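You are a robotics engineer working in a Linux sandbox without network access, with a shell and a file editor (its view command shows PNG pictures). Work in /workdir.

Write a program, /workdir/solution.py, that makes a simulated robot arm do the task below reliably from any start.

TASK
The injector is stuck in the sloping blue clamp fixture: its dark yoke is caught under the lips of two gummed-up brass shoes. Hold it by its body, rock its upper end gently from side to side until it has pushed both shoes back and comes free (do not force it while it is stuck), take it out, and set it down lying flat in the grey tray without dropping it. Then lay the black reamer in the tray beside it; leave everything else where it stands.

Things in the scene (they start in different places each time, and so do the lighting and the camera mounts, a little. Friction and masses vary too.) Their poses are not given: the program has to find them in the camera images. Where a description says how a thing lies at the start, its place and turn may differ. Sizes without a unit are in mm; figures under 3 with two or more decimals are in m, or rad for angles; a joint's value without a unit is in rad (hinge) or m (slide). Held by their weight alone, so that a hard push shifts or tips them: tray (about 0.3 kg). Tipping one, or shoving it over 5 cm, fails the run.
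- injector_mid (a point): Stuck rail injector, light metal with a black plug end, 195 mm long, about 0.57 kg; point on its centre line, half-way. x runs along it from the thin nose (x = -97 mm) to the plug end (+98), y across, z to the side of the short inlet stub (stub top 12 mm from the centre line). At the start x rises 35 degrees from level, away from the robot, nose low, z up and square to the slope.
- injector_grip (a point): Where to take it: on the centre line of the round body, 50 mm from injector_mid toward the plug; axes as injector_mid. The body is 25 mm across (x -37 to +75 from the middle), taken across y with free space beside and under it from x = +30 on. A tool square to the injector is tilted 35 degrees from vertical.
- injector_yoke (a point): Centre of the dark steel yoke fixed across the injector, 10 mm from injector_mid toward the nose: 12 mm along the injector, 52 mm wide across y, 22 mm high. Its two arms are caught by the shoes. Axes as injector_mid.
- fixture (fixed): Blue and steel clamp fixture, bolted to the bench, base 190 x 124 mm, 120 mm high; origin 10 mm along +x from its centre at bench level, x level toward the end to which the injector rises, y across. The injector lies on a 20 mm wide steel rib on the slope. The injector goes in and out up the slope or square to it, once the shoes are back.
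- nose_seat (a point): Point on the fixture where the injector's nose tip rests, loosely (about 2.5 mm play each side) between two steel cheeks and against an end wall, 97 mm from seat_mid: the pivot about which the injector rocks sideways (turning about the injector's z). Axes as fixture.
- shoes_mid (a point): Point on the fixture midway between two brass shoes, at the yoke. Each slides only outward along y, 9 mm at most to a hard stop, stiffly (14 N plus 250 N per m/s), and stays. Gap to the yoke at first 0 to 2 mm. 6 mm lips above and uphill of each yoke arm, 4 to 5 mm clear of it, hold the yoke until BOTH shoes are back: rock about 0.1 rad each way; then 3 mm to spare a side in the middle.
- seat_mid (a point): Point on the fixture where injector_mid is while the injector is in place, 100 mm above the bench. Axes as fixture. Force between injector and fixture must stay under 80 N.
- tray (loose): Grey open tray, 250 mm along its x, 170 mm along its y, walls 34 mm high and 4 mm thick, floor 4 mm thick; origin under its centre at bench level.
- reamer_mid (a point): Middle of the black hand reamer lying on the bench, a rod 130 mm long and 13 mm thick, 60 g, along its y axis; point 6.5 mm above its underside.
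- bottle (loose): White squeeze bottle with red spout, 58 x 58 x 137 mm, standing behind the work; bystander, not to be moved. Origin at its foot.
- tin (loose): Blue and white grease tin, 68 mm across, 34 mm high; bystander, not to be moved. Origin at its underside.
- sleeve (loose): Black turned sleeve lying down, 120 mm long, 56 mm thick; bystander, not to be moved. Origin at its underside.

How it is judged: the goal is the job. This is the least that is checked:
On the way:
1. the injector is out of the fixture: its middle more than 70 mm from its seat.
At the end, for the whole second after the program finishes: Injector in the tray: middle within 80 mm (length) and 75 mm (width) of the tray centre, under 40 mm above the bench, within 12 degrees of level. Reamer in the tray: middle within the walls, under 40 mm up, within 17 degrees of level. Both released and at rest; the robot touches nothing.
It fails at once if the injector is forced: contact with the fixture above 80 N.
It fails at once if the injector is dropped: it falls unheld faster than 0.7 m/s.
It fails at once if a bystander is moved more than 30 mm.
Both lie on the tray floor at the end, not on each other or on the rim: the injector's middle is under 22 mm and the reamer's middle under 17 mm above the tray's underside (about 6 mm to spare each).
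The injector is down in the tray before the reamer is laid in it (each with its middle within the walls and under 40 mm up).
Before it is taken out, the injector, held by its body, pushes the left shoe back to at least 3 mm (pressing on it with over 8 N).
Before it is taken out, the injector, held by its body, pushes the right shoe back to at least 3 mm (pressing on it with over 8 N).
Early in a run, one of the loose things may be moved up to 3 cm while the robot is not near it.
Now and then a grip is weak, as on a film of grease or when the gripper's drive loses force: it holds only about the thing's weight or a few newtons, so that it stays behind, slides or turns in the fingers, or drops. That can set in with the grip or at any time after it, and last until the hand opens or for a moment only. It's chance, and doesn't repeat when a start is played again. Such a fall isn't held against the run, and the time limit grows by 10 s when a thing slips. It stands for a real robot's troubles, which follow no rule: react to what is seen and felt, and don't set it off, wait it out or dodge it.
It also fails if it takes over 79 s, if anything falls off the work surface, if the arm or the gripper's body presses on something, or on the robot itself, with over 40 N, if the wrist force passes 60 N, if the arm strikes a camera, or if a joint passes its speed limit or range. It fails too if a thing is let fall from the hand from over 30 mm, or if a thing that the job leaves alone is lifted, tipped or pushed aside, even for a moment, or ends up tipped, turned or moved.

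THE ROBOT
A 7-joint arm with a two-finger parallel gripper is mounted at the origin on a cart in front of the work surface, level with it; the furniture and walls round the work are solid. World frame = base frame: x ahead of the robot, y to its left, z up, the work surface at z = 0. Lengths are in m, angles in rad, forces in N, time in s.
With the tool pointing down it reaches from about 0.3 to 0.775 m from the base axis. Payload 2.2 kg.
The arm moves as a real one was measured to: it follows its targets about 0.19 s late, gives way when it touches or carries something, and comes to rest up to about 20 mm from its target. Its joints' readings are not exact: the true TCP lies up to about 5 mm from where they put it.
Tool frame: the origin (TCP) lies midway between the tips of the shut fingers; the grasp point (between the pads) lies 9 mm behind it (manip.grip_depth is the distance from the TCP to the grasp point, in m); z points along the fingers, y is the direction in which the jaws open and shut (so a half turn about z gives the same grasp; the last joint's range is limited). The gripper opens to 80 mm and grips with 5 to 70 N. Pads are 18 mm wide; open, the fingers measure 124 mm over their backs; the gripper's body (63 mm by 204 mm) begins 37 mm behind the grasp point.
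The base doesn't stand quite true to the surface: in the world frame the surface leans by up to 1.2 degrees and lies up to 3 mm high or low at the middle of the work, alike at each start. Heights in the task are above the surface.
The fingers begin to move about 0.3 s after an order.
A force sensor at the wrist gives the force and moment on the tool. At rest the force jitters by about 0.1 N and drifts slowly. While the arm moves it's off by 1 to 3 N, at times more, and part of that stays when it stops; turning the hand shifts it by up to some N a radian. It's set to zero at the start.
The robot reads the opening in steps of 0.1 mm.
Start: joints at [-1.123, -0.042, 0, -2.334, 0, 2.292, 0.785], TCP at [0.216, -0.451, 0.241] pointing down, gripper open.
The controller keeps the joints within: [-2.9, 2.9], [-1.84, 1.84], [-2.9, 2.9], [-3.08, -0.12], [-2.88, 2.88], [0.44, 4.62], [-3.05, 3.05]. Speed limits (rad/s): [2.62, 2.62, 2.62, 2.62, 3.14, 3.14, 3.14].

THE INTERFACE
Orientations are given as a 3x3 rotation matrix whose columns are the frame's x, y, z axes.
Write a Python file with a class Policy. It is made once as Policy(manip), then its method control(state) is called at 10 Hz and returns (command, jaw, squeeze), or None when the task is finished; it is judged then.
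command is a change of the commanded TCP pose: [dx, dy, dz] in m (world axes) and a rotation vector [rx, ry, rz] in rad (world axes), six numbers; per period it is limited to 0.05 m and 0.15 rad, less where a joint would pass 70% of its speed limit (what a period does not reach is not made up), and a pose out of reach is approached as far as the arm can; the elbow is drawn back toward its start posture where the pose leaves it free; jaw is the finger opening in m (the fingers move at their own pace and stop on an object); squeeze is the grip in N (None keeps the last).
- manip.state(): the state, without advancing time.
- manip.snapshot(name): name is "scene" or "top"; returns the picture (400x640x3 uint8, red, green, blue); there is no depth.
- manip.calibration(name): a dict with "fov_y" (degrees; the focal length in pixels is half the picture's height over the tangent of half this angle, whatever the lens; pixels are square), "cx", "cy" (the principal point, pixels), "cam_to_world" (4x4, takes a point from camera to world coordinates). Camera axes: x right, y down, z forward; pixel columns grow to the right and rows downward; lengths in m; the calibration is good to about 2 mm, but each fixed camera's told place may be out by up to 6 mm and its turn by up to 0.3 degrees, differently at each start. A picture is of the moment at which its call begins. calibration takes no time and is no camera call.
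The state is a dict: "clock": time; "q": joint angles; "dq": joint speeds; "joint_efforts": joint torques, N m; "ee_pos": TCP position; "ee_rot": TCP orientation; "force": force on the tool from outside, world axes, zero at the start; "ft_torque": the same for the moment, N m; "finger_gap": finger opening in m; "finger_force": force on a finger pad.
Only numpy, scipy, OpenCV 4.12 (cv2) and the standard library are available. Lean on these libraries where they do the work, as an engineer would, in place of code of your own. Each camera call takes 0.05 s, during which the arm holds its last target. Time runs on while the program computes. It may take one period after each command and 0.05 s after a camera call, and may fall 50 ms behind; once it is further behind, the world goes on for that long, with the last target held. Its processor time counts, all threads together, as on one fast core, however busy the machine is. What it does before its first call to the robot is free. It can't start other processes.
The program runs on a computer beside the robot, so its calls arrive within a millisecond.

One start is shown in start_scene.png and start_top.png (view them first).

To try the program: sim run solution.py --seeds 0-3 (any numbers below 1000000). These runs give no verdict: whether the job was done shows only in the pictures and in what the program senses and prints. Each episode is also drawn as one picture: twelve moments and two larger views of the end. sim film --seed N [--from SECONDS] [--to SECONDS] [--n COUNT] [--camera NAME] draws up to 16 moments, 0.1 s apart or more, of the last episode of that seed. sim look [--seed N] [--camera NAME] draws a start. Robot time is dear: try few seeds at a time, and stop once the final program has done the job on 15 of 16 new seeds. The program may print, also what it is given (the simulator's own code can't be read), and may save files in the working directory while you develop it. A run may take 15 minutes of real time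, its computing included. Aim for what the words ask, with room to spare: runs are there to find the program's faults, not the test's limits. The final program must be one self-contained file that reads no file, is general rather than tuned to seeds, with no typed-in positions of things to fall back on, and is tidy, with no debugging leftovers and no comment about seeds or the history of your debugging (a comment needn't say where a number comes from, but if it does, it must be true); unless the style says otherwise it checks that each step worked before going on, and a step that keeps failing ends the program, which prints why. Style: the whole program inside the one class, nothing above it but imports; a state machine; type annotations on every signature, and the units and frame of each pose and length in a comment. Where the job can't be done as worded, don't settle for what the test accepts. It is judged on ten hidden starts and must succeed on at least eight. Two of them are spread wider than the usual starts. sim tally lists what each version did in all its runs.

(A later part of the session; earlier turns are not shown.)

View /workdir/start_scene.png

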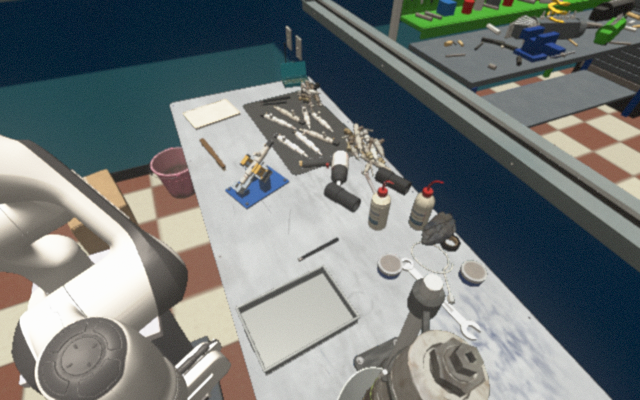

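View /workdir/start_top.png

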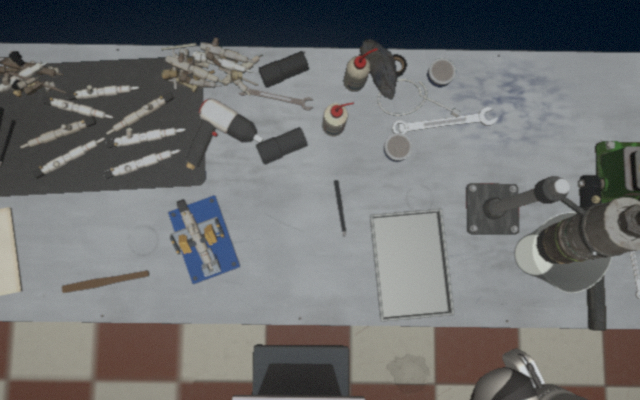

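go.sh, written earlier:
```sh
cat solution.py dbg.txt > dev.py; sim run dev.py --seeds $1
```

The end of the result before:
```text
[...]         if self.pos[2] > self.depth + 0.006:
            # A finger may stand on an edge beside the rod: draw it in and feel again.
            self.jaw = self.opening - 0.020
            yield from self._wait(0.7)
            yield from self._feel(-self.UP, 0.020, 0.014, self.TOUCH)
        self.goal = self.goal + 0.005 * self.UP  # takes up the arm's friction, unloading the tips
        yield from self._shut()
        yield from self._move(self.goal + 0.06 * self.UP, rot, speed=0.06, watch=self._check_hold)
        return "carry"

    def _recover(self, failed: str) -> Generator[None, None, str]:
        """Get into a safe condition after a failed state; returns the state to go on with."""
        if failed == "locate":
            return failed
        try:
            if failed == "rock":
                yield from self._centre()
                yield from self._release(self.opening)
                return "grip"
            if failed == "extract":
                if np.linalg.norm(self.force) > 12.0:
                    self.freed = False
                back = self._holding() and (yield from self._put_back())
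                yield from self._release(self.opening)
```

```bash
cd /workdir && cat -n solution.py | sed -n 1,470p
```

```bash
cd /workdir && cat -n solution.py | sed -n 470,960p
```

```bash
cd /workdir && cat off3.py go.sh summ.py ed.py dbg.txt; sim tally | tail -20
```

```text
     1	import itertools
     2	from collections import Counter, deque
     3	from typing import Any, Callable, Generator, Optional
     4	
     5	import cv2
     6	import numpy as np
     7	from scipy import ndimage, optimize
     8	from scipy.spatial.transform import Rotation
     9	
    10	
    11	class Policy:
    12	    """Rocks the injector out of its clamp, then lays it and the reamer in the tray.
    13	
    14	    A state machine: each state is a generator that yields once per control period and
    15	    returns the name of the next state. When all goes well the order is
    16	        locate, gauge, grip, rock, extract, carry, lay, survey, pick, carry, lay, survey.
    17	    A state that fails raises Trouble, and `_recover` chooses where to go on.
    18	
    19	    Units are m, rad, N and s. Positions and forces are in the world frame unless a comment
    20	    says otherwise. A hand pose is the grasp point and the tool's rotation in the world.
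    21	    A thing's pose is (x, y, yaw) in the world, with its frame level at bench height, or
    22	    (x, y, yaw, z, rise) where its frame is raised to z and its x axis rises by `rise`.
    23	    """
    24	
    25	    class Trouble(Exception):
    26	        """A step did not work; the argument says why."""
    27	
    28	    PERIOD = 0.1  # s
    29	    LAG = 3  # periods from a command to the motion it causes
    30	    MAX_TRIES = 4  # times that a state may be tried with one thing
    31	
    32	    UP = np.array([0.0, 0.0, 1.0])
    33	    UPRIGHT = Rotation.from_euler("x", np.pi)  # the tool pointing down, its x ahead
    34	
    35	    # Bench map (m, world): rows along x, columns along y.
    36	    CELL = 0.004
    37	    MAP_X = np.arange(0.26, 0.86, CELL)
    38	    MAP_Y = np.arange(-0.56, 0.56, CELL)
    39	
    40	    # Fixture (m, rad), in a level frame under the centre of its base plate.
    41	    PLATE = (0.190, 0.124)
    42	    PLATE_TOP = 0.006
    43	    SEAT_HEIGHT = 0.100
    44	    SLOPE = np.radians(35.0)
    45	    TALL_PARTS = ((-0.040, 0.025, 0.064), (-0.095, 0.035, 0.022))  # x from, x to, half width
    46	
    47	    # Injector (m), in its own frame, with the origin at its middle.
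    48	    INJECTOR_LENGTH = 0.195
    49	    GRIP_X = 0.050
    50	    PLUG_X = 0.087
    51	    YOKE_X = -0.010
    52	    NOSE_X = -0.097
    53	    YOKE = (0.012, 0.052)
    54	    BODY_RADIUS = 0.0125
    55	
    56	    # Reamer and tray (m), each in its own frame, x along its length.
    57	    ROD_LENGTH = 0.130
    58	    ROD_RADIUS = 0.0065
    59	    TRAY = (0.250, 0.170)
    60	    TRAY_WALL = 0.004
    61	    TRAY_HEIGHT = 0.034
    62	    LANE = 0.026  # the injector is laid this far to one side of the tray's centre line
    63	
    64	    # Hand (m).
    65	    PALM = (0.063, 0.204)  # along tool x and y
    66	    PAD = 0.018  # along tool x
    67	    FINGER = (0.020, 0.022)  # one finger, along tool x and y
    68	    SEAT_OPENING = 0.078  # for taking the injector in the fixture
    69	    RELEASE_PLAY = 0.014  # opening beyond a thing's width on letting go
    70	    PROBE_GAP = 0.010  # the fingertips, this far apart, are a broad, flat probe
    71	    TRAVEL_HEIGHT = 0.20  # world z of the grasp point, above the bottle and the fixture
    72	    EXIT_HEIGHT = 0.26  # the same over the fixture, which even a dangling injector then clears
    73	    SENSOR_ARM = 0.195  # from the force sensor to the grasp point, along tool z
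    74	    LOOKOUT = np.array([0.28, 0.20, 0.21])  # world; the arm hides the work from neither camera
    75	
    76	    # Forces (N).
    77	    TOUCH = 2.5
    78	    BUMP = 18.0
    79	    ROCK_FORCE = 24.0
    80	    LEAST_WEIGHT = 4.5  # of the injector, when the hand bears all of it
    81	    SQUEEZE = {"injector": 70.0, "reamer": 30.0}
    82	
    83	    def __init__(self, manip: Any) -> None:
    84	        self.manip = manip
    85	        self.depth = float(manip.grip_depth)  # m, from the TCP back to the grasp point
    86	        self.cameras = {name: manip.calibration(name) for name in ("top", "scene")}
    87	        self.camera_error = {name: np.zeros(3) for name in self.cameras}  # m, world
    88	        self.states = {
    89	            "locate": self._locate, "gauge": self._gauge, "grip": self._grip,
    90	            "rock": self._rock, "extract": self._extract, "carry": self._carry,
    91	            "lay": self._lay, "survey": self._survey, "pick": self._pick,
    92	        }
    93	        self.machine = self._run()
    94	
    95	        self.jaw = 0.0  # m
    96	        self.squeeze = 20.0  # N
    97	        self.history: deque = deque(maxlen=self.LAG)  # the last commanded hand poses
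    98	        self.trim = np.zeros(3)  # m, world; added to the goal to cancel sag and friction
    99	        self.trim_turn = np.zeros(3)  # rad, world; the same for the rotation
   100	        self.trimming = True  # off while the hand is meant to give way
   101	        self.readings: deque = deque(maxlen=4)  # the last force (N) and moment (N m), world
   102	        self.tare = np.zeros(6)  # the same with the hand free and empty
   103	
   104	        self.tray: Optional[np.ndarray] = None  # pose
   105	        self.thing = "injector"  # what is being worked on
   106	        self.hold = self.UPRIGHT  # the tool's rotation in the frame of the held thing
   107	        self.overhang = 0.0  # m along that frame's x, from the thing's middle to the grasp point
   108	        self.tried: list = []  # level hand poses at which lying things have been taken
   109	        self.seated = True  # the injector lies in the fixture's seat
   110	        self.freed = False  # both shoes are back
   111	
   112	    # ------------------------------------------------------------------ control loop
   113	
   114	    def control(self, state: dict) -> Optional[tuple]:
   115	        self.state = state
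   116	        self.rot = Rotation.from_matrix(state["ee_rot"])
   117	        self.pos = state["ee_pos"] - self.depth * state["ee_rot"][:, 2]  # grasp point
   118	        self.readings.append(np.r_[state["force"], state["ft_torque"]])
   119	        self.force = state["force"] - self.tare[:3]
   120	        self.gap = state["finger_gap"]
   121	        if not self.history:
   122	            self.goal, self.goal_rot = self.pos.copy(), self.rot  # the wanted hand pose
   123	            self.history.extend([(self.pos.copy(), self.rot)] * self.LAG)
   124	        try:
   125	            next(self.machine)
   126	        except StopIteration:
   127	            return None
   128	        return self._command(), self.jaw, self.squeeze
   129	
   130	    def _command(self) -> np.ndarray:
   131	        """Change of the commanded TCP pose (m, rad, world) that brings the hand to its goal."""
   132	        (old, old_rot), (last, last_rot) = self.history[0], self.history[-1]
   133	        slow = np.linalg.norm(last - old) < 0.015 and (last_rot * old_rot.inv()).magnitude() < 0.04
   134	        if self.trimming and slow:
   135	            self.trim += 0.4 * (np.clip(old - self.pos, -0.1, 0.1) - self.trim)
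   136	            missing = np.clip((old_rot * self.rot.inv()).as_rotvec(), -0.3, 0.3)
   137	            self.trim_turn += 0.2 * (missing - self.trim_turn)
   138	        pos, rot = self.goal + self.trim, Rotation.from_rotvec(self.trim_turn) * self.goal_rot
   139	        self.history.append((pos, rot))
   140	        tip = self.depth * self.UP
   141	        shift = pos + rot.apply(tip) - last - last_rot.apply(tip)
   142	        return np.r_[shift, (rot * last_rot.inv()).as_rotvec()]
   143	
   144	    def _run(self) -> Generator[None, None, None]:
   145	        tries: Counter = Counter()
   146	        name, reason = "locate", ""
   147	        while name != "done":
   148	            tries[name, self.thing] += 1
   149	            if tries[name, self.thing] > self.MAX_TRIES:
   150	                print(f"Giving up at '{name}' with the {self.thing}: {reason}.")
   151	                return
   152	            try:
   153	                name = yield from self.states[name]()
   154	                reason = reason or "it does not come to lie in the tray"
   155	            except self.Trouble as trouble:
   156	                reason = str(trouble)
   157	                print(f"{self.state['clock']:.1f} s, {name}: {reason}")
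   158	                name = yield from self._recover(name)
   159	        print("The injector and the reamer lie in the tray.")
   160	
   161	    # ------------------------------------------------------------------ states
   162	
   163	    def _locate(self) -> Generator[None, None, str]:
   164	        """Find the fixture, halving the two cameras' disagreement, and the tray."""
   165	        yield
   166	        self.first_views = {name: self._photo(name) for name in self.cameras}
   167	        self.view = self.first_views["top"]  # the latest top picture
   168	        model = self._plate_model()
   169	        self.fixture, score = self._search(self._blueness(self.view, "top"), model, np.pi)
   170	        if score < 0.3:
   171	            raise self.Trouble("no blue fixture in view")
   172	        steps = np.arange(-0.016, 0.017, self.CELL)
   173	        guesses = [self.fixture + [dx, dy, 0] for dx in steps for dy in steps]
   174	        other, score = self._fit({"scene": self._blueness(self.first_views["scene"], "scene")},
   175	                                 model, guesses)
   176	        if score > 0.2:
   177	            half = np.r_[(other - self.fixture)[:2] / 2, 0.0]
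   178	            self.camera_error["top"] += half
   179	            self.camera_error["scene"] -= half
   180	            self.fixture += half
   181	        self.tray = self._find_tray(self.view)
   182	        self._aim(self._seat(), self.GRIP_X, self.SEAT_OPENING)
   183	        return "gauge"
   184	
   185	    def _gauge(self) -> Generator[None, None, str]:
   186	        """Touch the top of the injector's body with the fingertips to learn how deep to grip."""
   187	        normal = self.axes.apply(self.UP)
   188	        rot = self.axes * self.hold
   189	        along, _, down = np.abs(rot.inv().apply(normal))
   190	        tip = self.depth * down + self.PAD / 2 * along  # m, the lowest edge of the fingertips
   191	        on_top = self.grip_point + (self.BODY_RADIUS + tip) * normal
   192	        above = on_top + 0.09 * normal
   193	        above[2] = max(above[2], self.TRAVEL_HEIGHT)
   194	        yaw = self.axes.as_euler("ZYX")[0]
   195	        self.jaw = self.PROBE_GAP
   196	        yield from self._move(above, Rotation.from_euler("z", yaw) * self.UPRIGHT)
   197	        yield from self._move(on_top + 0.045 * normal, rot, speed=0.15, turn_rate=0.45)
   198	        yield from self._settle(0.006)
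   199	        yield from self._move(on_top + 0.014 * normal, rot, speed=0.06, limit=10.0)
   200	        yield from self._settle(0.002)
   201	        self._zero_force()
   202	        if not (yield from self._feel(-normal, 0.028, 0.015, self.TOUCH)):
   203	            raise self.Trouble("the fingers did not meet the injector")
   204	        self.grip_point += normal * ((self.pos - on_top) @ normal)
   205	        yield from self._move(self.pos + 0.010 * normal, rot, speed=0.05)
   206	        return "grip"
   207	
   208	    def _grip(self) -> Generator[None, None, str]:
   209	        """Take the injector by its body, giving way sideways as the fingers shut."""
   210	        self.jaw = self.opening
   211	        yield from self._wait(1.5, lambda: self.gap > self.jaw - 0.016)
   212	        yield from self._move(self.grip_point, self.axes * self.hold, speed=0.03,
   213	                              limit=10.0)
   214	        yield from self._settle(0.002)
   215	        self._zero_force()
   216	        yield from self._shut()
   217	        return "rock" if self.seated else "extract"
   218	
   219	    def _rock(self) -> Generator[None, None, str]:
   220	        """Swing the injector about its nose to the stop of each shoe, then to the middle."""
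   221	        if not self.freed:
   222	            left = yield from self._swing(1.0)
   223	            right = yield from self._swing(-1.0)
   224	            if left - right < 0.018:
   225	                raise self.Trouble(f"the yoke moves only {1e3 * (left - right):.0f} mm")
   226	            # The middle between the stops shows the cameras' sideways error.
   227	            error = self.axes.apply([0, (left + right) / 2, 0])
   228	            self.grip_point += error
   229	            self.fixture[:2] += error[:2]
   230	            self.tray[:2] += error[:2]
   231	            for name in self.camera_error:
   232	                self.camera_error[name] += error
   233	            self.freed = True
   234	        yield from self._centre()
   235	        return "extract"
   236	
   237	    def _extract(self) -> Generator[None, None, str]:
   238	        """Lift the injector square to itself, stopping if a lip still holds it."""
   239	        along, _, normal = self.axes.as_matrix().T
   240	        start = self.goal.copy()
   241	        for rise, speed in ((0.018 * normal, 0.02), (0.050 * normal + 0.008 * along, 0.05)):
   242	            yield from self._move(start + rise, self.goal_rot, speed=speed, limit=16.0,
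   243	                                  watch=self._check_grip)
   244	        yield from self._wait(0.6)
   245	        self._check_load()
   246	        self._update_tray()
   247	        return "carry"
   248	
   249	    def _carry(self) -> Generator[None, None, str]:
   250	        """Bring the held thing, level, over its place in the tray."""
   251	        pose = self._plan_injector_place() if self.thing == "injector" else self._plan_rod_place()[0]
   252	        level = self._level((self.goal_rot * self.hold.inv()).as_euler("ZYX")[0])
   253	        clear = np.r_[self.goal[:2], self.TRAVEL_HEIGHT]
   254	        if self.seated:
   255	            clear = self._place([[0.045, 0, self.EXIT_HEIGHT]], self.fixture)[0]
   256	            self.seated = False
   257	        yield from self._move(clear, level, speed=0.2, turn_rate=0.45, watch=self._check_hold)
   258	        yield from self._move(np.r_[pose[:2], self.TRAVEL_HEIGHT], self._level(pose[2]),
   259	                              watch=self._check_hold)
   260	        yield from self._settle(0.008)
   261	        return "lay"
   262	
   263	    def _lay(self) -> Generator[None, None, str]:
   264	        """Lower the held thing until the tray's floor bears it, and let go."""
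   265	        rest = self.TRAY_WALL + max(self._radius(), self.depth)  # world z of the grasp point
   266	        fast = 0.06 if self.thing == "injector" else 0.09
   267	        if not (yield from self._feel(-self.UP, self.goal[2] - rest - 0.016, fast, 4.5)):
   268	            yield from self._settle(0.003)
   269	            self._check_hold()
   270	            if not (yield from self._feel(-self.UP, 0.040, 0.018, 4.5)):
   271	                raise self.Trouble("the tray's floor was not felt")
   272	        if self.pos[2] > rest + 0.008:
   273	            # One end is down first: a lighter grip lets the thing turn flat in the fingers.
   274	            self.squeeze = 15.0
   275	            if self.thing == "injector" and self.pos[2] > rest + 0.035:
   276	                yield from self._tip_down()
   277	            yield from self._wait(0.5)
   278	            yield from self._feel(-self.UP, self.pos[2] - rest + 0.015, 0.018, 6.0)
   279	        if self.pos[2] > rest + 0.020:
   280	            raise self.Trouble(f"the {self.thing} stops above the tray's floor")
   281	        yield from self._release(2 * self._radius() + self.RELEASE_PLAY)
   282	        yield from self._move(self.goal + 0.03 * self.UP, self.goal_rot, speed=0.05)
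   283	        return "survey"
   284	
   285	    def _survey(self) -> Generator[None, None, str]:
   286	        """Stand clear, see where things lie and choose what to do next."""
   287	        yield from self._move(np.r_[self.goal[:2], self.TRAVEL_HEIGHT], self.goal_rot, speed=0.2,
   288	                              limit=30.0)
   289	        yield from self._move(self.LOOKOUT, self.UPRIGHT)
   290	        yield from self._wait(0.3)
   291	        self.view = self._photo("top")
   292	        self.tray = self._find_tray(self.view)
   293	        if self._holding():
   294	            self.squeeze = self.SQUEEZE[self.thing]
   295	            return "carry"
   296	        self._zero_force()
   297	        self.reamer = self._find_reamer()
   298	        self.injector, laid = self._find_injector()
   299	        if laid:
   300	            if self.reamer is None:
   301	                raise self.Trouble("no reamer in view")
   302	            self.thing, self.hold, self.overhang = "reamer", self.UPRIGHT, 0.0
   303	            if self._reamer_is_laid():
   304	                return "done"
   305	            if self._plan_rod_place()[1] > 0.0:
   306	                return "pick"
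   307	        self.thing = "injector"
   308	        self._plan_injector_grip()
   309	        return "gauge"
   310	
   311	    def _pick(self) -> Generator[None, None, str]:
   312	        """Take the reamer, with the fingertips just above what it lies on."""
   313	        pose, self.overhang, self.opening = self._plan_rod_grip()
   314	        rot = self._level(pose[2])
   315	        self.jaw = self.opening
   316	        yield from self._move(np.r_[pose[:2], self.TRAVEL_HEIGHT], rot)
   317	        yield from self._settle(0.005)
   318	        yield from self._move(np.r_[pose[:2], self.depth + 0.018], rot, speed=0.12, limit=10.0)
   319	        yield from self._settle(0.003)
   320	        if not (yield from self._feel(-self.UP, 0.036, 0.014, self.TOUCH)):
   321	            raise self.Trouble("the bench was not felt")
   322	        if self.pos[2] > self.depth + 0.006:
   323	            # A finger may stand on an edge beside the rod: draw it in and feel again.
   324	            self.jaw = self.opening - 0.020
   325	            yield from self._wait(0.7)
   326	            yield from self._feel(-self.UP, 0.020, 0.014, self.TOUCH)
   327	        self.goal = self.goal + 0.005 * self.UP  # takes up the arm's friction, unloading the tips
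   328	        yield from self._shut()
   329	        yield from self._move(self.goal + 0.06 * self.UP, rot, speed=0.06, watch=self._check_hold)
   330	        return "carry"
   331	
   332	    def _recover(self, failed: str) -> Generator[None, None, str]:
   333	        """Get into a safe condition after a failed state; returns the state to go on with."""
   334	        if failed == "locate":
   335	            return failed
   336	        try:
   337	            if failed == "rock":
   338	                yield from self._centre()
   339	                yield from self._release(self.opening)
   340	                return "grip"
   341	            if failed == "extract":
   342	                if np.linalg.norm(self.force) > 12.0:
   343	                    self.freed = False
   344	                back = self._holding() and (yield from self._put_back())
   345	                yield from self._release(self.opening)
   346	                if back and self.seated:
   347	                    return "grip"
   348	            else:
   349	                yield from self._halt()
   350	                if failed in ("grip", "pick"):
   351	                    yield from self._release(self.opening)
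   352	            yield from self._move(self.goal - self.goal_rot.apply([0, 0, 0.04]), self.goal_rot,
   353	                                  speed=0.08, limit=35.0)
   354	        except self.Trouble as trouble:
   355	            print(f"While backing off: {trouble}")
   356	        return "survey"
   357	
   358	    # ------------------------------------------------------------------ motion
   359	
   360	    def _move(self, pos: np.ndarray, rot: Rotation, speed: float = 0.25, turn_rate: float = 0.7,
   361	              limit: float = BUMP, watch: Optional[Callable[[], None]] = None
   362	              ) -> Generator[None, None, None]:
   363	        """Go smoothly to a hand pose at mean rates (m/s, rad/s), under a force limit (N)."""
   364	        start, start_rot = self.goal.copy(), self.goal_rot
   365	        turn = (rot * start_rot.inv()).as_rotvec()
   366	        duration = max(np.linalg.norm(pos - start) / speed, np.linalg.norm(turn) / turn_rate, 0.4)
   367	        for step, phase in enumerate(np.linspace(0, np.pi, int(duration / self.PERIOD) + 2)[1:]):
   368	            self.trimming = self.trimming or step >= self.LAG
   369	            share = (1 - np.cos(phase)) / 2
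   370	            self.goal = start + share * (pos - start)
   371	            self.goal_rot = Rotation.from_rotvec(share * turn) * start_rot
   372	            yield
   373	            if watch:
   374	                watch()
   375	            if np.linalg.norm(self.force) > limit:
   376	                raise self.Trouble(f"the hand met {np.linalg.norm(self.force):.0f} N on its way")
   377	
   378	    def _wait(self, timeout: float, done: Optional[Callable[[], bool]] = None
   379	              ) -> Generator[None, None, None]:
   380	        """Hold the goal for a time (s), or until the condition is true."""
   381	        for _ in range(round(timeout / self.PERIOD)):
   382	            yield
   383	            if done and done():
   384	                return
   385	
   386	    def _settle(self, tolerance: float) -> Generator[None, None, None]:
   387	        """Give the hand time to come within a distance (m) of its goal."""
   388	        for step in range(20):
   389	            yield
   390	            error = np.linalg.norm(self.pos - self.goal)
   391	            if np.linalg.norm(self.force) > self.BUMP:
   392	                raise self.Trouble("the hand is blocked")
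   393	            if step >= self.LAG and error < tolerance + (0.005 if step > 12 else 0.0):
   394	                return
   395	        raise self.Trouble(f"the hand stays {1e3 * error:.0f} mm from its goal")
   396	
   397	    def _feel(self, direction: np.ndarray, reach: float, speed: float, force: float
   398	              ) -> Generator[None, None, bool]:
   399	        """Creep up to `reach` (m) along a world direction; true once `force` (N) resists."""
   400	        before = self.force.copy()
   401	        for _ in range(round(reach / speed / self.PERIOD)):
   402	            self.goal = self.goal + direction * speed * self.PERIOD
   403	            yield
   404	            if (before - self.force) @ direction > force:
   405	                self.goal = self.goal + direction * ((self.pos - self.goal) @ direction)
   406	                self.trimming = False
   407	                return True
   408	        return False
   409	
   410	    def _shut(self) -> Generator[None, None, None]:
   411	        """Shut the fingers on the thing, yielding along the line of the jaws."""
   412	        across = self.goal_rot.apply([0, 1, 0])
   413	        self.trimming = False
   414	        self.jaw, self.squeeze = 0.0, self.SQUEEZE[self.thing]
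   415	        gaps: deque = deque(maxlen=3)
   416	        for step in range(30):
   417	            yield
   418	            push = self.force @ across
   419	            if abs(push) > 1.5:
   420	                self.goal = self.goal + across * np.clip(0.0003 * push, -0.002, 0.002)
   421	            gaps.append(self.gap)
   422	            if step > 5 and np.ptp(gaps) < 0.0003:
   423	                break
   424	        if abs(self.gap - 2 * self._radius()) > 0.006:
   425	            raise self.Trouble(f"the fingers shut to {1e3 * self.gap:.1f} mm")
   426	
   427	    def _release(self, opening: float) -> Generator[None, None, None]:
   428	        """Open the fingers to a gap (m) with the hand still."""
   429	        self.trimming = False
   430	        self.jaw = opening
   431	        yield from self._wait(0.4)
   432	        yield from self._wait(1.2, lambda: self.gap > opening - 0.003)
   433	
   434	    def _swing(self, side: float) -> Generator[None, None, float]:
   435	        """Rock toward one side (+1 is left) until a shoe is at its stop.
   436	
   437	        Returns where the yoke then is: m along the fixture's y from where it was expected.
   438	        """
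   439	        across = self.axes.apply([0, 1, 0])
   440	        places: deque = deque(maxlen=4)
   441	        for _ in range(60):
   442	            turn = (self.axes.inv() * self.rot * self.hold.inv()).as_rotvec()[2]
   443	            places.append((self.pos - self.grip_point) @ across - turn * (self.GRIP_X - self.YOKE_X))
   444	            push = -side * (self.force @ across)
   445	            if push > 0.9 * self.ROCK_FORCE and len(places) == 4 and np.ptp(places) < 0.0005:
   446	                return places[-1]
   447	            if side * places[-1] > 0.028:
   448	                raise self.Trouble("the yoke is not between the shoes")
   449	            self._check_grip()
   450	            self._steer(side * np.clip(0.0004 * (self.ROCK_FORCE - push), -0.005, 0.005))
   451	            yield
   452	        raise self.Trouble("no stop was felt")
   453	
   454	    def _steer(self, step: float) -> None:
   455	        """Shift the goal (m) along the fixture's y, turning about the injector's nose.
   456	
   457	        In the other two directions the hand gives way, so the injector stays in its seat.
   458	        """
   459	        along, across, normal = self.axes.as_matrix().T
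   460	        self.goal = self.goal + step * across
   461	        for axis in (along, normal):
   462	            self.goal += axis * np.clip(0.0001 * (self.force @ axis - 1.0), -0.001, 0.001)
   463	        turn = (self.pos - self.grip_point) @ across / (self.GRIP_X - self.NOSE_X)
   464	        self.goal_rot = self.axes * Rotation.from_euler("z", turn) * self.hold
   465	
   466	    def _centre(self) -> Generator[None, None, None]:
   467	        """Rock the held injector back to the middle between the shoes."""
   468	        across = self.axes.apply([0, 1, 0])
   469	        while abs(error := (self.grip_point - self.goal) @ across) > 0.0005:
   470	            self._steer(np.clip(error, -0.007, 0.007))
```

```text
   470	            self._steer(np.clip(error, -0.007, 0.007))
   471	            yield
   472	        yield from self._wait(self.LAG * self.PERIOD)
   473	        slack = self.goal - self.pos
   474	        slack -= across * (slack @ across)
   475	        self.goal, self.trim = self.goal - slack, self.trim + slack
   476	        self.goal_rot = self.axes * self.hold
   477	        self.trimming = True
   478	        yield from self._wait(1.5, lambda: abs((self.pos - self.grip_point) @ across) < 0.0012)
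   479	
   480	    def _put_back(self) -> Generator[None, None, bool]:
   481	        """Lower the injector until something bears it; true if it is back where it was taken."""
   482	        way = self.grip_point - self.goal
   483	        steps = int(np.linalg.norm(way) / 0.003) + 1
   484	        for _ in range(steps):
   485	            self.goal = self.goal + way / steps
   486	            yield
   487	            if self.force[2] > 4.0:
   488	                break
   489	        yield from self._wait(0.6)
   490	        return bool(np.linalg.norm(self.pos - self.grip_point) < 0.008)
   491	
   492	    def _halt(self) -> Generator[None, None, None]:
   493	        """Stop: where the hand is if it presses on something, or else where it was last sent."""
   494	        self.trimming = False
   495	        if np.linalg.norm(self.force) > 8.0:
   496	            self.goal, self.goal_rot = self.pos.copy(), self.rot
   497	        yield from self._wait(self.LAG * self.PERIOD)
   498	
   499	    def _tip_down(self) -> Generator[None, None, None]:
   500	        """Lay over an injector that has turned in the fingers and just touched down nose first."""
   501	        forward = np.sign(self.overhang) * (self.goal_rot * self.hold.inv()).apply([1, 0, 0])
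   502	        height = self.pos[2] - self.TRAY_WALL
   503	        length = max(abs(self.overhang) - self.NOSE_X, height)  # m, nose to grasp point
   504	        steep = np.arcsin(height / length)
   505	        nose = np.r_[self.goal[:2] - 0.93 * length * forward[:2], self.TRAY_WALL]
   506	
   507	        def on_arc(angle: float) -> np.ndarray:
   508	            return nose + length * (np.cos(angle) * forward + np.sin(angle) * self.UP)
   509	
   510	        for pos in (self.goal + 0.02 * self.UP, on_arc(steep) + 0.02 * self.UP):
   511	            yield from self._move(pos, self.goal_rot, speed=0.1, limit=35.0, watch=self._check_hold)
   512	        yield from self._settle(0.004)
   513	        self.trimming = False
   514	        angle = steep
   515	        for _ in range(60):
   516	            if self.force[2] < 6.0:
   517	                angle -= 0.04
   518	            self.goal = on_arc(angle) + self.UP * max(0.0, 0.02 - 0.2 * (steep - angle))
   519	            yield
   520	            self._check_hold()
   521	            if self.goal[2] < self.TRAY_WALL + self.BODY_RADIUS + 0.012:
   522	                return
   523	        raise self.Trouble("the injector does not turn flat")
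   524	
   525	    def _zero_force(self) -> None:
   526	        self.tare = np.mean(self.readings, axis=0)
   527	        self.force = np.zeros(3)
   528	
   529	    def _holding(self) -> bool:
   530	        return self.jaw == 0.0 and self.gap > 0.004
   531	
   532	    def _check_hold(self) -> None:
   533	        if not self._holding():
   534	            raise self.Trouble(f"the {self.thing} slipped out of the fingers")
   535	
   536	    def _check_grip(self) -> None:
   537	        """The fingers still press firmly on the injector's body."""
   538	        if (abs(self.gap - 2 * self.BODY_RADIUS) > 0.004
   539	                or self.state["finger_force"] < 0.3 * self.squeeze):
   540	            raise self.Trouble("the grip gave way")
   541	
   542	    def _check_load(self) -> None:
   543	        """The hand bears the injector's whole weight, as far from the fingers as it should."""
   544	        wrench = (np.mean(self.readings, axis=0) - self.tare).reshape(2, 3)
   545	        force, moment, down = self.rot.inv().apply(np.vstack([wrench, -self.UP]))  # tool frame
   546	        weight = force[2] / down[2]
   547	        if weight < self.LEAST_WEIGHT:
   548	            raise self.Trouble("the injector's weight did not come with the hand")
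   549	        lever = self.SENSOR_ARM * self.UP - self.overhang * self.hold.inv().apply([1, 0, 0])
   550	        if abs((moment - weight * np.cross(lever, down))[1]) > 0.16:
   551	            raise self.Trouble("the injector turned in the fingers")
   552	
   553	    def _radius(self) -> float:
   554	        return self.BODY_RADIUS if self.thing == "injector" else self.ROD_RADIUS
   555	
   556	    def _level(self, yaw: float) -> Rotation:
   557	        """Rotation of the tool that holds the thing level, at this world yaw."""
   558	        return Rotation.from_euler("z", yaw) * self.hold
   559	
   560	    # ------------------------------------------------------------------ planning
   561	
   562	    def _seat(self) -> np.ndarray:
   563	        """Pose of the injector in the fixture."""
   564	        return np.r_[self.fixture, self.SEAT_HEIGHT, self.SLOPE]
   565	
   566	    def _aim(self, pose: np.ndarray, grip_x: float, opening: float) -> None:
   567	        """Set the grip on an injector at this pose, `grip_x` (m) along it from its middle."""
   568	        self.opening = opening  # m, of the fingers as they come in
   569	        self.grip_point = self._place([[grip_x, 0, 0]], pose)[0]
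   570	        self.axes = self._rotation(pose)  # the injector's, world
   571	        self.overhang = grip_x
   572	        rise = pose[4]
   573	        if not self.seated and self._backward(pose):
   574	            self.axes = self.axes * Rotation.from_euler("z", np.pi)
   575	            self.overhang, rise = -grip_x, -rise
   576	        # Square to a sloping injector the wrist is near its singularity and the last joint near
   577	        # its limit, so the tool stays more upright, the more so the further the wrist is turned.
   578	        turned = np.arctan2(pose[1], pose[0]) - self.axes.as_euler("ZYX")[0]
   579	        lean = np.interp(turned, [0.5, 0.95], [0.17, 0.28]) * np.sign(rise) * (abs(rise) > 0.35)
   580	        self.hold = Rotation.from_euler("y", lean) * self.UPRIGHT
   581	
   582	    @staticmethod
   583	    def _backward(pose: np.ndarray) -> bool:
   584	        """Whether a half turn of the hand at this pose leaves the last joint more room."""
   585	        return bool(np.cos(pose[2] - np.arctan2(pose[1], pose[0]) - 0.2) < 0)
   586	
   587	    def _plan_injector_grip(self) -> None:
   588	        """Aim at the injector where the survey found it, with the most room for the hand."""
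   589	        seat = self._seat()
   590	        marks = [[self.PLUG_X, 0, 0], [self.YOKE_X, 0, 0]]
   591	        astray = self._place(marks, self.injector) - self._place(marks, seat)
   592	        astray = self._rotation(seat).inv().apply(astray)
   593	        self.seated = bool((np.abs(astray) < [0.015, 0.028, 0.018]).all())
   594	        if self.seated:
   595	            self._aim(seat, self.GRIP_X, self.SEAT_OPENING)
   596	            return
   597	        tall, low = self._clearance_maps()
   598	        options = []
   599	        for grip_x, play in itertools.product(np.arange(0.015, 0.066, 0.01), (0.044, 0.032, 0.020)):
   600	            pose = np.r_[self._place([[grip_x, 0, 0]], self.injector)[0, :2], self.injector[2]]
   601	            opening = 2 * self.BODY_RADIUS + play
   602	            merit = (min(self._room(tall, self._box(*self.PALM), pose), 0.02)
   603	                     + min(self._room(low, self._fingers(opening), pose), 0.005)
   604	                     + 0.3 * play - 0.1 * abs(grip_x - 0.035) - 0.01 * self._times_tried(pose))
   605	            options.append((merit, pose, grip_x, opening))
   606	        _, pose, grip_x, opening = max(options, key=lambda option: option[0])
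   607	        self.tried.append(pose)
   608	        self._aim(self.injector, grip_x, opening)
   609	
   610	    def _plan_injector_place(self) -> np.ndarray:
   611	        """Level pose of the hand over the side of the tray that leaves the palm most room."""
   612	        tall, _ = self._clearance_maps()
   613	        palm = self._box(*self.PALM)
   614	        leaning = np.vstack([palm, palm + 0.12 * self.hold.apply(-self.UP) * [1, 1, 0]])
   615	        inward = -np.sign(self.tray[1])
   616	
   617	        def merit(side: float) -> float:
   618	            both = np.vstack([leaning + [self.overhang, side * self.LANE, 0],
   619	                              palm - [0, side * 1.5 * self.LANE, 0]])
   620	            return min(self._room(tall, both, self.tray), 0.025)
   621	
   622	        spot = [self.overhang, max((inward, -inward), key=merit) * self.LANE, 0]
   623	        return np.r_[self._place([spot], self.tray)[0, :2], self.tray[2]]
   624	
   625	    def _plan_rod_grip(self) -> tuple:
   626	        """Level hand pose with most room, its distance (m) from the rod's middle, and the opening.
   627	
   628	        Where the palm would not fit, the jaws come in askew and turn the rod as they shut.
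   629	        """
   630	        tall, low = self._clearance_maps(self.injector)
   631	        palm, rod = self._box(*self.PALM), self._box(self.ROD_LENGTH, 2 * self.ROD_RADIUS)
   632	        options = []
   633	        for shift, skew in itertools.product(np.arange(-0.04, 0.041, 0.01),
   634	                                             np.radians([0, -12, 12, -24, 24, -36, 36])):
   635	            pose = np.r_[self._place([[shift, 0, 0]], self.reamer)[0, :2], self.reamer[2] + skew]
   636	            merit = (self._ease(self._room(tall, palm, pose) - 0.008, 0.014)
   637	                     + min(self._room(low, rod - [shift, 0, 0], pose), 0.005)
   638	                     - 0.1 * abs(shift) - 0.015 * abs(skew) - 0.015 * self._times_tried(pose))
   639	            width = (2 * self.ROD_RADIUS + self.PAD * abs(np.sin(skew))) / np.cos(skew)
   640	            for play in (0.044, 0.036, 0.028, 0.020):
   641	                room = self._ease(self._room(low, self._fingers(width + play), pose), 0.006)
   642	                options.append((merit + room + 0.7 * min(play, 0.036) + 0.1 * play,
   643	                                pose, shift, width + play))
   644	        _, pose, shift, opening = max(options, key=lambda option: option[0])
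   645	        self.tried.append(pose)
   646	        if self._backward(pose):
   647	            return pose + [0, 0, np.pi], -shift, opening
   648	        return pose, shift, opening
   649	
   650	    @staticmethod
   651	    def _ease(room: float, enough: float) -> float:
   652	        """Worth (m) of a clearance: no more beyond `enough`, and far less for an overlap."""
   653	        return min(room, enough) + 3.0 * min(room, 0.0)
   654	
   655	    def _times_tried(self, pose: np.ndarray) -> int:
   656	        """How often a thing has been taken with the hand at about this level pose."""
   657	        return sum(np.allclose(pose, other, rtol=0, atol=(0.012, 0.012, 0.3)) for other in self.tried)
   658	
   659	    def _plan_rod_place(self) -> tuple:
   660	        """Level pose of the hand that lays the rod beside the injector, and the room (m) there."""
   661	        tall, low = self._clearance_maps(self.injector)
   662	        palm = self._outline(*self.PALM, 0.0)
   663	        load = np.vstack([self._outline(self.ROD_LENGTH, 2 * self.ROD_RADIUS, 0.0),
   664	                          self._fingers(2 * self.ROD_RADIUS + self.RELEASE_PLAY)
   665	                          + [self.overhang, 0, 0]])
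   666	        options = []
   667	        for x, y in itertools.product(np.arange(-0.04, 0.041, 0.01), np.arange(-0.06, 0.061, 0.004)):
   668	            middle = np.r_[self._place([[x, y, 0]], self.tray)[0, :2], self.tray[2]]
   669	            pose = np.r_[self._place([[self.overhang, 0, 0]], middle)[0, :2], self.tray[2]]
   670	            room = self._room(low, load, middle)
   671	            merit = room + min(self._room(tall, palm, pose), 0.02) - 0.02 * abs(x)
   672	            options.append((merit, pose, room))
   673	        return max(options, key=lambda option: option[0])[1:]
   674	
   675	    def _clearance_maps(self, injector: Optional[np.ndarray] = None) -> tuple:
   676	        """Bench maps of the signed distance (m) to what the palm, and the fingers, could hit."""
   677	        grid = self._grid(0.0)
   678	        brightness = self._rectify(self.view, 0.03).max(axis=2)
   679	        dark = (brightness < 0.55 * np.median(brightness)).astype(np.uint8)
   680	        tall = cv2.morphologyEx(dark, cv2.MORPH_OPEN, np.ones((8, 8))) > 0
   681	
   682	        local = self._local(grid, self.tray)
   683	        tall &= ~self._within(local, *np.add(self.TRAY, 0.01))
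   684	        low = (self._within(local, *self.TRAY)
   685	               & ~self._within(local, *np.subtract(self.TRAY, 3 * self.TRAY_WALL)))
   686	
   687	        local = self._local(grid, self.fixture)
   688	        tall &= ~self._within(local, *np.add(self.PLATE, 0.03))
   689	        low |= self._within(local, *np.subtract(self.PLATE, 0.012))  # only the thin tips reach it
   690	        for start, end, half in self.TALL_PARTS:
   691	            tall |= self._within(local - [(start + end) / 2, 0], end - start, 2 * half)
   692	
   693	        r, g, b = cv2.split(self._rectify(self.view, 0.12))  # at the height of the bottle's cap
   694	        red = (np.minimum(r - g, r - 2 * g + b) > 25).astype(np.uint8)
   695	        cap = cv2.morphologyEx(red, cv2.MORPH_OPEN, np.ones((3, 3)))
   696	        tall |= cv2.dilate(cap, cv2.getStructuringElement(cv2.MORPH_ELLIPSE, (11, 11))) > 0
   697	
   698	        if injector is not None:
   699	            low |= self._on_injector(grid, injector)
   700	        return tuple(self.CELL * (ndimage.distance_transform_edt(~mask)
   701	                                  - ndimage.distance_transform_edt(mask))
   702	                     for mask in (tall, tall | low))
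   703	
   704	    def _room(self, distances: np.ndarray, points: np.ndarray, pose: np.ndarray) -> float:
   705	        """Least clearance (m) of points given in the frame of a pose."""
   706	        cells = (self._place(points, pose)[:, :2] - [self.MAP_X[0], self.MAP_Y[0]]) / self.CELL
   707	        return float(ndimage.map_coordinates(distances, cells.T, order=1, mode="nearest").min())
   708	
   709	    def _fingers(self, opening: float) -> np.ndarray:
   710	        """Footprint (m, tool frame) of the fingers at this opening."""
   711	        return self._box(self.FINGER[0], opening + 2 * self.FINGER[1])
   712	
   713	    def _on_injector(self, points: np.ndarray, pose: np.ndarray) -> np.ndarray:
   714	        """Which world points are over an injector lying at this pose."""
   715	        local = self._local(points, pose)
   716	        return (self._within(local, self.INJECTOR_LENGTH, 2 * self.BODY_RADIUS)
< truncated lines 248-251 >
...0	        """Whether all these world points are over the tray's floor."""
   721	        floor = np.subtract(self.TRAY, 2 * self.TRAY_WALL)
   722	        return bool(self._within(self._local(points, self.tray), *floor).all())
   723	
   724	    def _reamer_is_laid(self) -> bool:
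   725	        axis = self._place(self._box(self.ROD_LENGTH - 0.008, 0.0), self.reamer)
   726	        return self._inside_tray(axis) and not self._on_injector(axis, self.injector).any()
   727	
   728	    # ------------------------------------------------------------------ finding things
   729	    # A model is (points, weights), with the points (m) in the thing's frame. Its score at a
   730	    # pose is the weighted sum of a feature picture at the points: 1 for a perfect match.
   731	
   732	    def _find_tray(self, top: np.ndarray) -> np.ndarray:
   733	        """Pose of the tray, by the upright faces of its walls, which look dark."""
   734	        size, height = np.subtract(self.TRAY, 1.5 * self.TRAY_WALL), self.TRAY_HEIGHT / 2
   735	        model = self._model((self._outline(*size, height), 1.0),
   736	                            (self._outline(*(size - 0.02), height), -0.5),
   737	                            (self._outline(*(size + 0.02), height), -0.5))
   738	        yaws = (np.pi, 0.0) if self.tray is None else (0.8, self.tray[2])
   739	        pose, score = self._search(self._darkness(top, 7, 0.0, 0.2), model, *yaws)
   740	        if score < 0.4:
   741	            raise self.Trouble("no tray in view")
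   742	        return pose
   743	
   744	    def _update_tray(self) -> None:
   745	        """Look at the tray again, as it may have been moved, unless the arm hides it."""
   746	        top = self._photo("top")
   747	        try:
   748	            pose = self._find_tray(top)
   749	        except self.Trouble:
   750	            return
   751	        if np.linalg.norm(pose[:2] - self.tray[:2]) < 0.06:
   752	            self.tray, self.view = pose, top
   753	
   754	    def _find_reamer(self) -> Optional[np.ndarray]:
   755	        """Pose of the reamer, a dark bar with clear space round it; None if it is hidden."""
   756	        ends = [self._box(0.012, 0.004, self.ROD_RADIUS) + [x, 0, 0] for x in (-0.072, 0.072)]
   757	        model = self._model((self._box(0.112, 0.004, self.ROD_RADIUS), 1.0),
   758	                            (self._outline(0.140, 0.028, self.ROD_RADIUS), -0.7),
   759	                            (np.vstack(ends), -0.5))
   760	        brightness = self.view.max(axis=2)
   761	        broad = np.clip(4.0 - 8.0 * brightness / np.median(self._rectify(brightness, 0.0)), 0, 1)
   762	        broad = cv2.dilate(cv2.erode(broad, np.ones((9, 9))), np.ones((13, 13)))  # too wide
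   763	        black = self._darkness(self.view, 11, 0.2, 0.6) * self._greyness(self.view) * (1 - broad)
   764	        pose, score = self._search(black, model, np.pi)
   765	        return pose if score > 0.6 else None
   766	
   767	    def _find_injector(self) -> tuple:
   768	        """Pose of the injector, and whether it lies flat on the tray's floor."""
   769	        views = {"top": self._injector_marks(self.view, "top")}
   770	
   771	        def from_above(model: tuple, height: float, rise: float) -> tuple:
   772	            points = self._place(model[0], np.array([0, 0, 0, height, rise]))
   773	            pose, score = self._search(views["top"], (points, model[1]), 2 * np.pi)
   774	            return np.r_[pose, height, rise], score
   775	
   776	        flat, rolled = self._injector_models()
   777	        lying, score = from_above(flat, self.TRAY_WALL + self.BODY_RADIUS, 0.0)
   778	        in_tray = self._inside_tray(self._place(self._injector_footprint(), lying))
   779	        if in_tray and score > 0.7:
   780	            return lying, True
   781	
   782	        # Elsewhere it may lean on something: the second camera tells its height and rise.
   783	        views["scene"] = self._injector_marks(self._photo("scene"), "scene")
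   784	        eye = np.asarray(self.cameras["top"]["cam_to_world"])[:3, 3]
   785	        pose, score = self._fit(views, flat, [self._seat()])
   786	        fits = [(pose, score + (0.08 if score > 0.4 else 0.0))]  # the seat wins a close call
   787	        for model, pose in ((flat, lying), (flat, from_above(flat, self.SEAT_HEIGHT, 0.7)[0]),
   788	                            (rolled, from_above(rolled, 0.03, 0.0)[0])):
   789	            guesses = []
   790	            for z, rise in itertools.product(np.arange(0.012, 0.15, 0.006), np.arange(-0.9, 1, 0.15)):
   791	                xy = eye[:2] + (pose[:2] - eye[:2]) * (eye[2] - z) / (eye[2] - pose[3])
   792	                if z + self.NOSE_X * abs(np.sin(rise)) > 0:
   793	                    guesses.append(np.r_[xy, pose[2], z, rise])
   794	            fits.append(self._fit(views, model, guesses))
   795	        pose, score = best = max(fits, key=lambda fit: fit[1])
   796	        if in_tray and best is fits[1]:
   797	            return lying, True
   798	        if score < 0.35:
   799	            raise self.Trouble("no injector in view")
   800	        return pose, False
   801	
   802	    def _injector_marks(self, image: np.ndarray, camera: str) -> np.ndarray:
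   803	        """Dark grey marks, less the reamer and those that other things made at the start."""
   804	        others = self._darkness(self.first_views[camera], 15, 0.1, 0.4)
   805	        covers = [(self._place(self._injector_footprint(), self._seat()), 0.0)]
   806	        if self.reamer is not None:
   807	            rod = self._box(self.ROD_LENGTH, 0.004, self.ROD_RADIUS)
   808	            covers.append((self._place(rod, self.reamer), 1.0))
   809	        for points, value in covers:
   810	            for column, row in self._project(points, camera).round().astype(int):
   811	                cv2.circle(others, (column, row), 3, value, -1)
   812	        return np.clip(self._darkness(image, 15, 0.1, 0.4) - others, 0, 1) * self._greyness(image)
   813	
   814	    def _injector_footprint(self) -> np.ndarray:
   815	        """Points (m) that cover the injector, in its own frame."""
   816	        return np.vstack([self._box(self.INJECTOR_LENGTH, self.BODY_RADIUS),
   817	                          self._box(*self.YOKE) + [self.YOKE_X, 0, 0]])
   818	
   819	    def _injector_models(self) -> tuple:
   820	        """The injector with its yoke level, and rolled onto one end of its yoke.
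   821	
   822	        The plug and the yoke are dark, with a light body between and clear space round them.
   823	        """
   824	        plug, yoke = np.array([self.PLUG_X, 0, 0]), np.array([self.YOKE_X, 0, 0])
   825	        common = ((self._box(0.014, 0.012) + plug, 0.5),
   826	                  (self._outline(0.036, 0.034, 0.0) + plug, -0.3),
   827	                  (self._box(0.060, 0.004) + (plug + yoke) / 2, -0.35),
   828	                  (self._box(0.050, 0.004) + (yoke + [self.NOSE_X, 0, 0]) / 2, -0.35))
   829	        arms = np.vstack([self._box(0.006, 0.008) + [0, y, 0] for y in (-0.019, 0.019)])
   830	        flat = self._model(*common, (arms + yoke, 0.5), (self._box(0.006, 0.004) + yoke, -0.2),
   831	                           (self._outline(0.026, 0.066, 0.0) + yoke, -0.3))
   832	        rolled = self._model(*common, (self._box(0.006, 0.014, 0.022) + yoke, 0.45),
   833	                             (self._outline(0.028, 0.040, 0.022) + yoke, -0.4))
   834	        return flat, rolled
   835	
   836	    def _plate_model(self) -> tuple:
   837	        """Blue just inside the edge of the fixture's plate, and not blue just outside."""
   838	        return self._model((self._outline(*np.subtract(self.PLATE, 0.006), self.PLATE_TOP), 1.0),
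   839	                           (self._outline(*np.add(self.PLATE, 0.006), self.PLATE_TOP), -1.0))
   840	
   841	    def _search(self, feature: np.ndarray, model: tuple, span: float, about: float = 0.0) -> tuple:
   842	        """Best level pose in a top picture, yaw within `about` +- span / 2, and its score."""
   843	        points, weights = model
   844	        flat = self._rectify(cv2.GaussianBlur(feature, (0, 0), 0.8), points[:, 2].mean())
   845	        half = int(np.linalg.norm(points[:, :2], axis=1).max() / self.CELL) + 1
   846	        edges = (np.arange(-half, half + 2) - 0.5) * self.CELL
   847	        peaks = []
   848	        for yaw in about + np.arange(-span / 2, span / 2, 2.0 / half):
   849	            turned = self._place(points, np.array([0, 0, yaw]))
   850	            kernel = np.histogram2d(turned[:, 0], turned[:, 1], edges, weights=weights)[0]
   851	            scores = cv2.filter2D(flat, -1, np.float32(kernel), borderType=cv2.BORDER_CONSTANT)
   852	            _, score, _, (column, row) = cv2.minMaxLoc(scores)
   853	            peaks.append((score, self.MAP_X[row], self.MAP_Y[column], yaw))
   854	        fits = [self._fit({"top": feature}, model, [np.array(peak[1:])])
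   855	                for peak in sorted(peaks)[-3:]]
   856	        return max(fits, key=lambda fit: fit[1])
   857	
   858	    def _fit(self, views: dict, model: tuple, guesses: list) -> tuple:
   859	        """The best guess at a pose, refined, and its mean score over the cameras' features."""
   860	        points, weights = model
   861	        smooth = {name: cv2.GaussianBlur(feature, (0, 0), 0.7) for name, feature in views.items()}
   862	
   863	        def cost(pose: np.ndarray) -> float:
   864	            world = self._place(points, pose)
   865	            return -np.mean([weights @ ndimage.map_coordinates(
   866	                feature, self._project(world, name).T[::-1], order=1)
   867	                for name, feature in smooth.items()])
   868	
   869	        guess = min(guesses, key=cost)
   870	        steps = np.diag([0.005, 0.005, 0.04, 0.005, 0.08][:len(guess)])
   871	        fit = optimize.minimize(cost, guess, method="Nelder-Mead", options={
   872	            "initial_simplex": np.vstack([guess, guess + steps]), "xatol": 1e-3, "fatol": 1e-3})
   873	        return fit.x, -fit.fun
   874	
   875	    # ------------------------------------------------------------------ pictures and geometry
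   876	
   877	    def _photo(self, camera: str) -> np.ndarray:
   878	        """Mean of two pictures, to lessen the noise."""
   879	        return np.mean([self.manip.snapshot(camera) for _ in range(2)], axis=0, dtype=np.float32)
   880	
   881	    def _blueness(self, image: np.ndarray, camera: str) -> np.ndarray:
   882	        """0 for the colour of the bench, 1 for the bluest thing on it."""
   883	        excess = image[..., 2] - image[..., 0]
   884	        grey, blue = np.percentile(self._rectify(excess, 0.0, camera), [50, 99.3])
   885	        return np.clip((excess - grey) / max(blue - grey, 25.0), 0, 1).astype(np.float32)
   886	
   887	    @staticmethod
   888	    def _darkness(image: np.ndarray, width: int, low: float, high: float) -> np.ndarray:
   889	        """0 to 1 as the log contrast of dark marks under `width` pixels goes from low to high."""
   890	        level = np.log(image.max(axis=2) + 10)
   891	        contrast = cv2.morphologyEx(level, cv2.MORPH_BLACKHAT, np.ones((width, width)))
   892	        return np.clip((contrast - low) / (high - low), 0, 1)
   893	
   894	    @staticmethod
   895	    def _greyness(image: np.ndarray) -> np.ndarray:
   896	        """1 for black, grey and white, 0 for colours such as blue, brass and wood."""
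   897	        return np.clip(2.0 - np.ptp(image, axis=2) / 20.0, 0, 1)
   898	
   899	    def _project(self, points: np.ndarray, camera: str) -> np.ndarray:
   900	        """World points (m) to pixels (column, row)."""
   901	        calibration = self.cameras[camera]
   902	        pose = np.asarray(calibration["cam_to_world"])
   903	        local = (points - pose[:3, 3] - self.camera_error[camera]) @ pose[:3, :3]
   904	        focal = 200.0 / np.tan(np.radians(calibration["fov_y"]) / 2)
   905	        return focal * local[..., :2] / local[..., 2:] + [calibration["cx"], calibration["cy"]]
   906	
   907	    def _grid(self, height: float) -> np.ndarray:
   908	        """World points (m) of the bench map's cells at this height."""
   909	        x, y = np.meshgrid(self.MAP_X, self.MAP_Y, indexing="ij")
   910	        return np.dstack([x, y, np.full_like(x, height)])
   911	
   912	    def _rectify(self, image: np.ndarray, height: float, camera: str = "top") -> np.ndarray:
   913	        """A picture resampled on the bench map, true for things at this height (m)."""
   914	        pixels = self._project(self._grid(height), camera).astype(np.float32)
   915	        return cv2.remap(image, pixels, None, cv2.INTER_LINEAR, borderMode=cv2.BORDER_REPLICATE)
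   916	
   917	    @staticmethod
   918	    def _model(*parts: tuple) -> tuple:
   919	        """Join (points, total weight) parts."""
   920	        return (np.vstack([points for points, _ in parts]),
   921	                np.concatenate([np.full(len(points), w / len(points)) for points, w in parts]))
   922	
   923	    @staticmethod
   924	    def _box(length: float, width: float, height: float = 0.0) -> np.ndarray:
   925	        """Points that fill a centred, level rectangle (m)."""
   926	        x, y = (np.linspace(-size / 2, size / 2, int(size / 0.004) + 2) for size in (length, width))
   927	        return np.stack(np.meshgrid(x, y, [height]), axis=-1).reshape(-1, 3)
   928	
   929	    @classmethod
   930	    def _outline(cls, length: float, width: float, height: float) -> np.ndarray:
   931	        """Points on the edge of a centred, level rectangle (m)."""
   932	        points = cls._box(length, width, height)
   933	        return points[~cls._within(points, length - 0.001, width - 0.001)]
   934	
   935	    @staticmethod
   936	    def _within(points: np.ndarray, length: float, width: float) -> np.ndarray:
   937	        """Which points lie in a centred rectangle (m)."""
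   938	        return (np.abs(points[..., 0]) < length / 2) & (np.abs(points[..., 1]) < width / 2)
   939	
   940	    @staticmethod
   941	    def _rotation(pose: np.ndarray) -> Rotation:
   942	        """World rotation of a thing's pose."""
   943	        return Rotation.from_euler("ZY", [pose[2], -pose[4] if len(pose) > 3 else 0.0])
   944	
   945	    @classmethod
   946	    def _place(cls, points: Any, pose: np.ndarray) -> np.ndarray:
   947	        """Points (m) from the frame of a thing's pose to the world."""
   948	        origin = [pose[0], pose[1], pose[3] if len(pose) > 3 else 0.0]
   949	        return cls._rotation(pose).apply(points) + origin
   950	
   951	    @staticmethod
   952	    def _local(points: np.ndarray, pose: np.ndarray) -> np.ndarray:
   953	        """x, y (m) of world points in the level frame of a thing's pose."""
   954	        cos, sin = np.cos(pose[2]), np.sin(pose[2])
   955	        return (points[..., :2] - pose[:2]) @ np.array([[cos, -sin], [sin, cos]])
```

```text
from off import *
for k in range(36):
    d=load(k);p=P(M(d));p.sc=[];list(p._locate());p.reamer=p._find_reamer();p.injector=np.r_[p.tray,0,0];t=time.process_time();pose,sh,op=p._plan_rod_grip();t=time.process_time()-t;tall,low=p._clearance_maps()
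    print(k,round(sh,2),round(np.degrees(pose[2]-p.reamer[2])),round(op,3),round(p._room(tall,p._box(*p.PALM),pose),3),round(p._room(low,p._fingers(op),pose),3),round(t,2))
cat solution.py dbg.txt > dev.py; sim run dev.py --seeds $1
import pickle,sys,numpy as np,cv2,glob,os
from scipy.spatial.transform import Rotation as Ro
np.set_printoptions(precision=1,suppress=True,linewidth=220,floatmode='fixed')
n=int(sys.argv[1]);ims=[]
for f in sorted(glob.glob('logs/*.pk'),key=os.path.getmtime)[-n:]:
    D=pickle.load(open(f,'rb'));L=D['log'];S=D['slope']
    r=[l for l in L if l['cur']=='rock'];y=[l['pos']@S[:,1]-.06*Ro.from_matrix(S.T@l['ee_rot']@np.diag([1,-1,-1])).as_euler('ZYX')[0] for l in r]
    mx={}
    for l in L: mx[l['cur']]=max(mx.get(l['cur'],0),round(np.linalg.norm(l['f'])))
    e=[l for l in L if l['cur']=='extract']
    lays=[round(L[i-1]['pos'][2]*1e3,1) for i in range(1,len(L)) if L[i-1]['cur'] in('lay','pick') and L[i]['cur']!=L[i-1]['cur']]
    print(f[5:-3],'travel %.1f'%(np.ptp(y)*1e3 if y else 0),' '.join(f'{k[:4]}{v}' for k,v in mx.items()),'w',e[-1]['f'] if e else 0,'z',np.array(lays),'trim',round(max(np.linalg.norm(l['trim']) for l in L)*1e3),'q7',np.round([f(l['q'][6] for l in L) for f in(min,max)],2).tolist(),'q4',np.round([f(l['q'][3] for l in L) for f in(min,max)],2).tolist())
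    im=[p[2] for p in D['pics'] if p[1]=='top'][-1][80:340,130:510].copy();cv2.putText(im,f[5:-3],(5,15),0,.5,(255,255,0));ims.append(im)
ims+=[ims[0]*0]*(-len(ims)%4)
cv2.imwrite('pics/t.png',cv2.convertScaleAbs(cv2.resize(np.vstack([np.hstack(ims[i:i+4]) for i in range(0,len(ims),4)]),None,fx=1.25,fy=1.25),alpha=1.25)[...,::-1])
import re
s=open('solution.py').read()
def rep(a,b):
    global s
    assert a in s,a
    s=s.replace(a,b)
def meth(name,new):
    global s
    m=re.search(r'    def %s\(.*?(?=\n    (def |@|# -----))'%name,s,re.S); assert m,name
    s=s[:m.start()]+new.strip('\n')+'\n'+s[m.end():]
def save(): open('solution.py','w').write(s)

import pickle, os
_Base = Policy
class Policy(_Base):
    def __init__(s, m):
        super().__init__(m); s.log=[]; s.pics=[]; s.cur=''
        s.tag='%d'%int(s.cameras['top']['cam_to_world'][0,3]*1e7)
        print('tag',s.tag); s.line=[]
        for n,f in list(s.states.items()): s.states[n]=s.wrap(n,f)
    def wrap(s,n,f):
        def g():
            s.cur=n; s.line.append(f"{n}@{s.state['clock']:.1f}")
            r=yield from f()
            if n in('locate','gauge','rock'): s.line.append(str(np.round(s.grip_point*1e3,1)))
            return r
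        return g
    def _photo(s,c):
        im=super()._photo(c); s.pics.append((s.state['clock'],c,im.astype(np.uint8))); return im
    def _search(s,*a,**k):
        r=super()._search(*a,**k); s.line.append(f"<{r[0][0]*1e3:.0f},{r[0][1]*1e3:.0f},{np.degrees(r[0][2]):.0f}:{r[1]:.2f}>"); return r
    def control(s,st):
        r=super().control(st)
        s.log.append(dict(st,cur=s.cur,goal=s.goal.copy(),pos=s.pos,f=s.force,tare=s.tare,trim=s.trim.copy(),grot=s.goal_rot.as_matrix(),jaw=s.jaw))
        if r is None or (st['clock']>78 and len(s.log)%10==0):
            print(' '.join(s.line)); os.makedirs('/workdir/logs',exist_ok=True)
            pickle.dump(dict(log=s.log,pics=s.pics,cam=s.cameras,slope=s._rotation(s._seat()).as_matrix(),fixture=s.fixture,tray=s.tray),open(f'/workdir/logs/{s.tag}.pk','wb'))
        return r
    def _find_injector(s):
        r=super()._find_injector(); s.line.append(f"INJ{np.round(r[0]*[1e3,1e3,57.3,1e3,57.3])}{r[1]}"); return r
versions 1-9: 48 runs
version 10, f7.py: 1 runs, on seeds 7; peak wrist force 24 N, highest fall 0 mm, largest shift of a thing to be left alone 0 mm
version 11, f8.py: 1 runs, on seeds 8; peak wrist force 24 N, highest fall 0 mm, largest shift of a thing to be left alone 0 mm
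version 12, f11.py: 1 runs, on seeds 11; peak wrist force 23 N, highest fall 0 mm, largest shift of a thing to be left alone 1 mm
version 13, f11.py: 1 runs, on seeds 11; peak wrist force 24 N, highest fall 0 mm, largest shift of a thing to be left alone 1 mm
version 14, dev.py: 5 runs, on seeds 2,26-29; peak wrist force 24 N, highest fall 0 mm, largest shift of a thing to be left alone 0 mm
version 15, dev.py: 7 runs, on seeds 5,17,20,22-23,30,35; peak wrist force 23 N, highest fall 0 mm, largest shift of a thing to be left alone 0 mm
version 16, dev.py: 1 runs, on seeds 17; peak wrist force 22 N, highest fall 0 mm, largest shift of a thing to be left alone 0 mm
version 17, f12.py: 1 runs, on seeds 12; peak wrist force 22 N, highest fall 0 mm, largest shift of a thing to be left alone 0 mm
version 18, f13.py: 1 runs, on seeds 13; peak wrist force 25 N, highest fall 28 mm, largest shift of a thing to be left alone 0 mm
version 19, f14.py: 1 runs, on seeds 14; peak wrist force 22 N, highest fall 0 mm, largest shift of a thing to be left alone 0 mm
version 20, f15.py: 1 runs, on seeds 15; peak wrist force 23 N, highest fall 150 mm, largest shift of a thing to be left alone 0 mm
version 21, dev.py: 1 runs, on seeds 17; peak wrist force 22 N, highest fall 0 mm, largest shift of a thing to be left alone 0 mm
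The program as it stands hasn't run.
```

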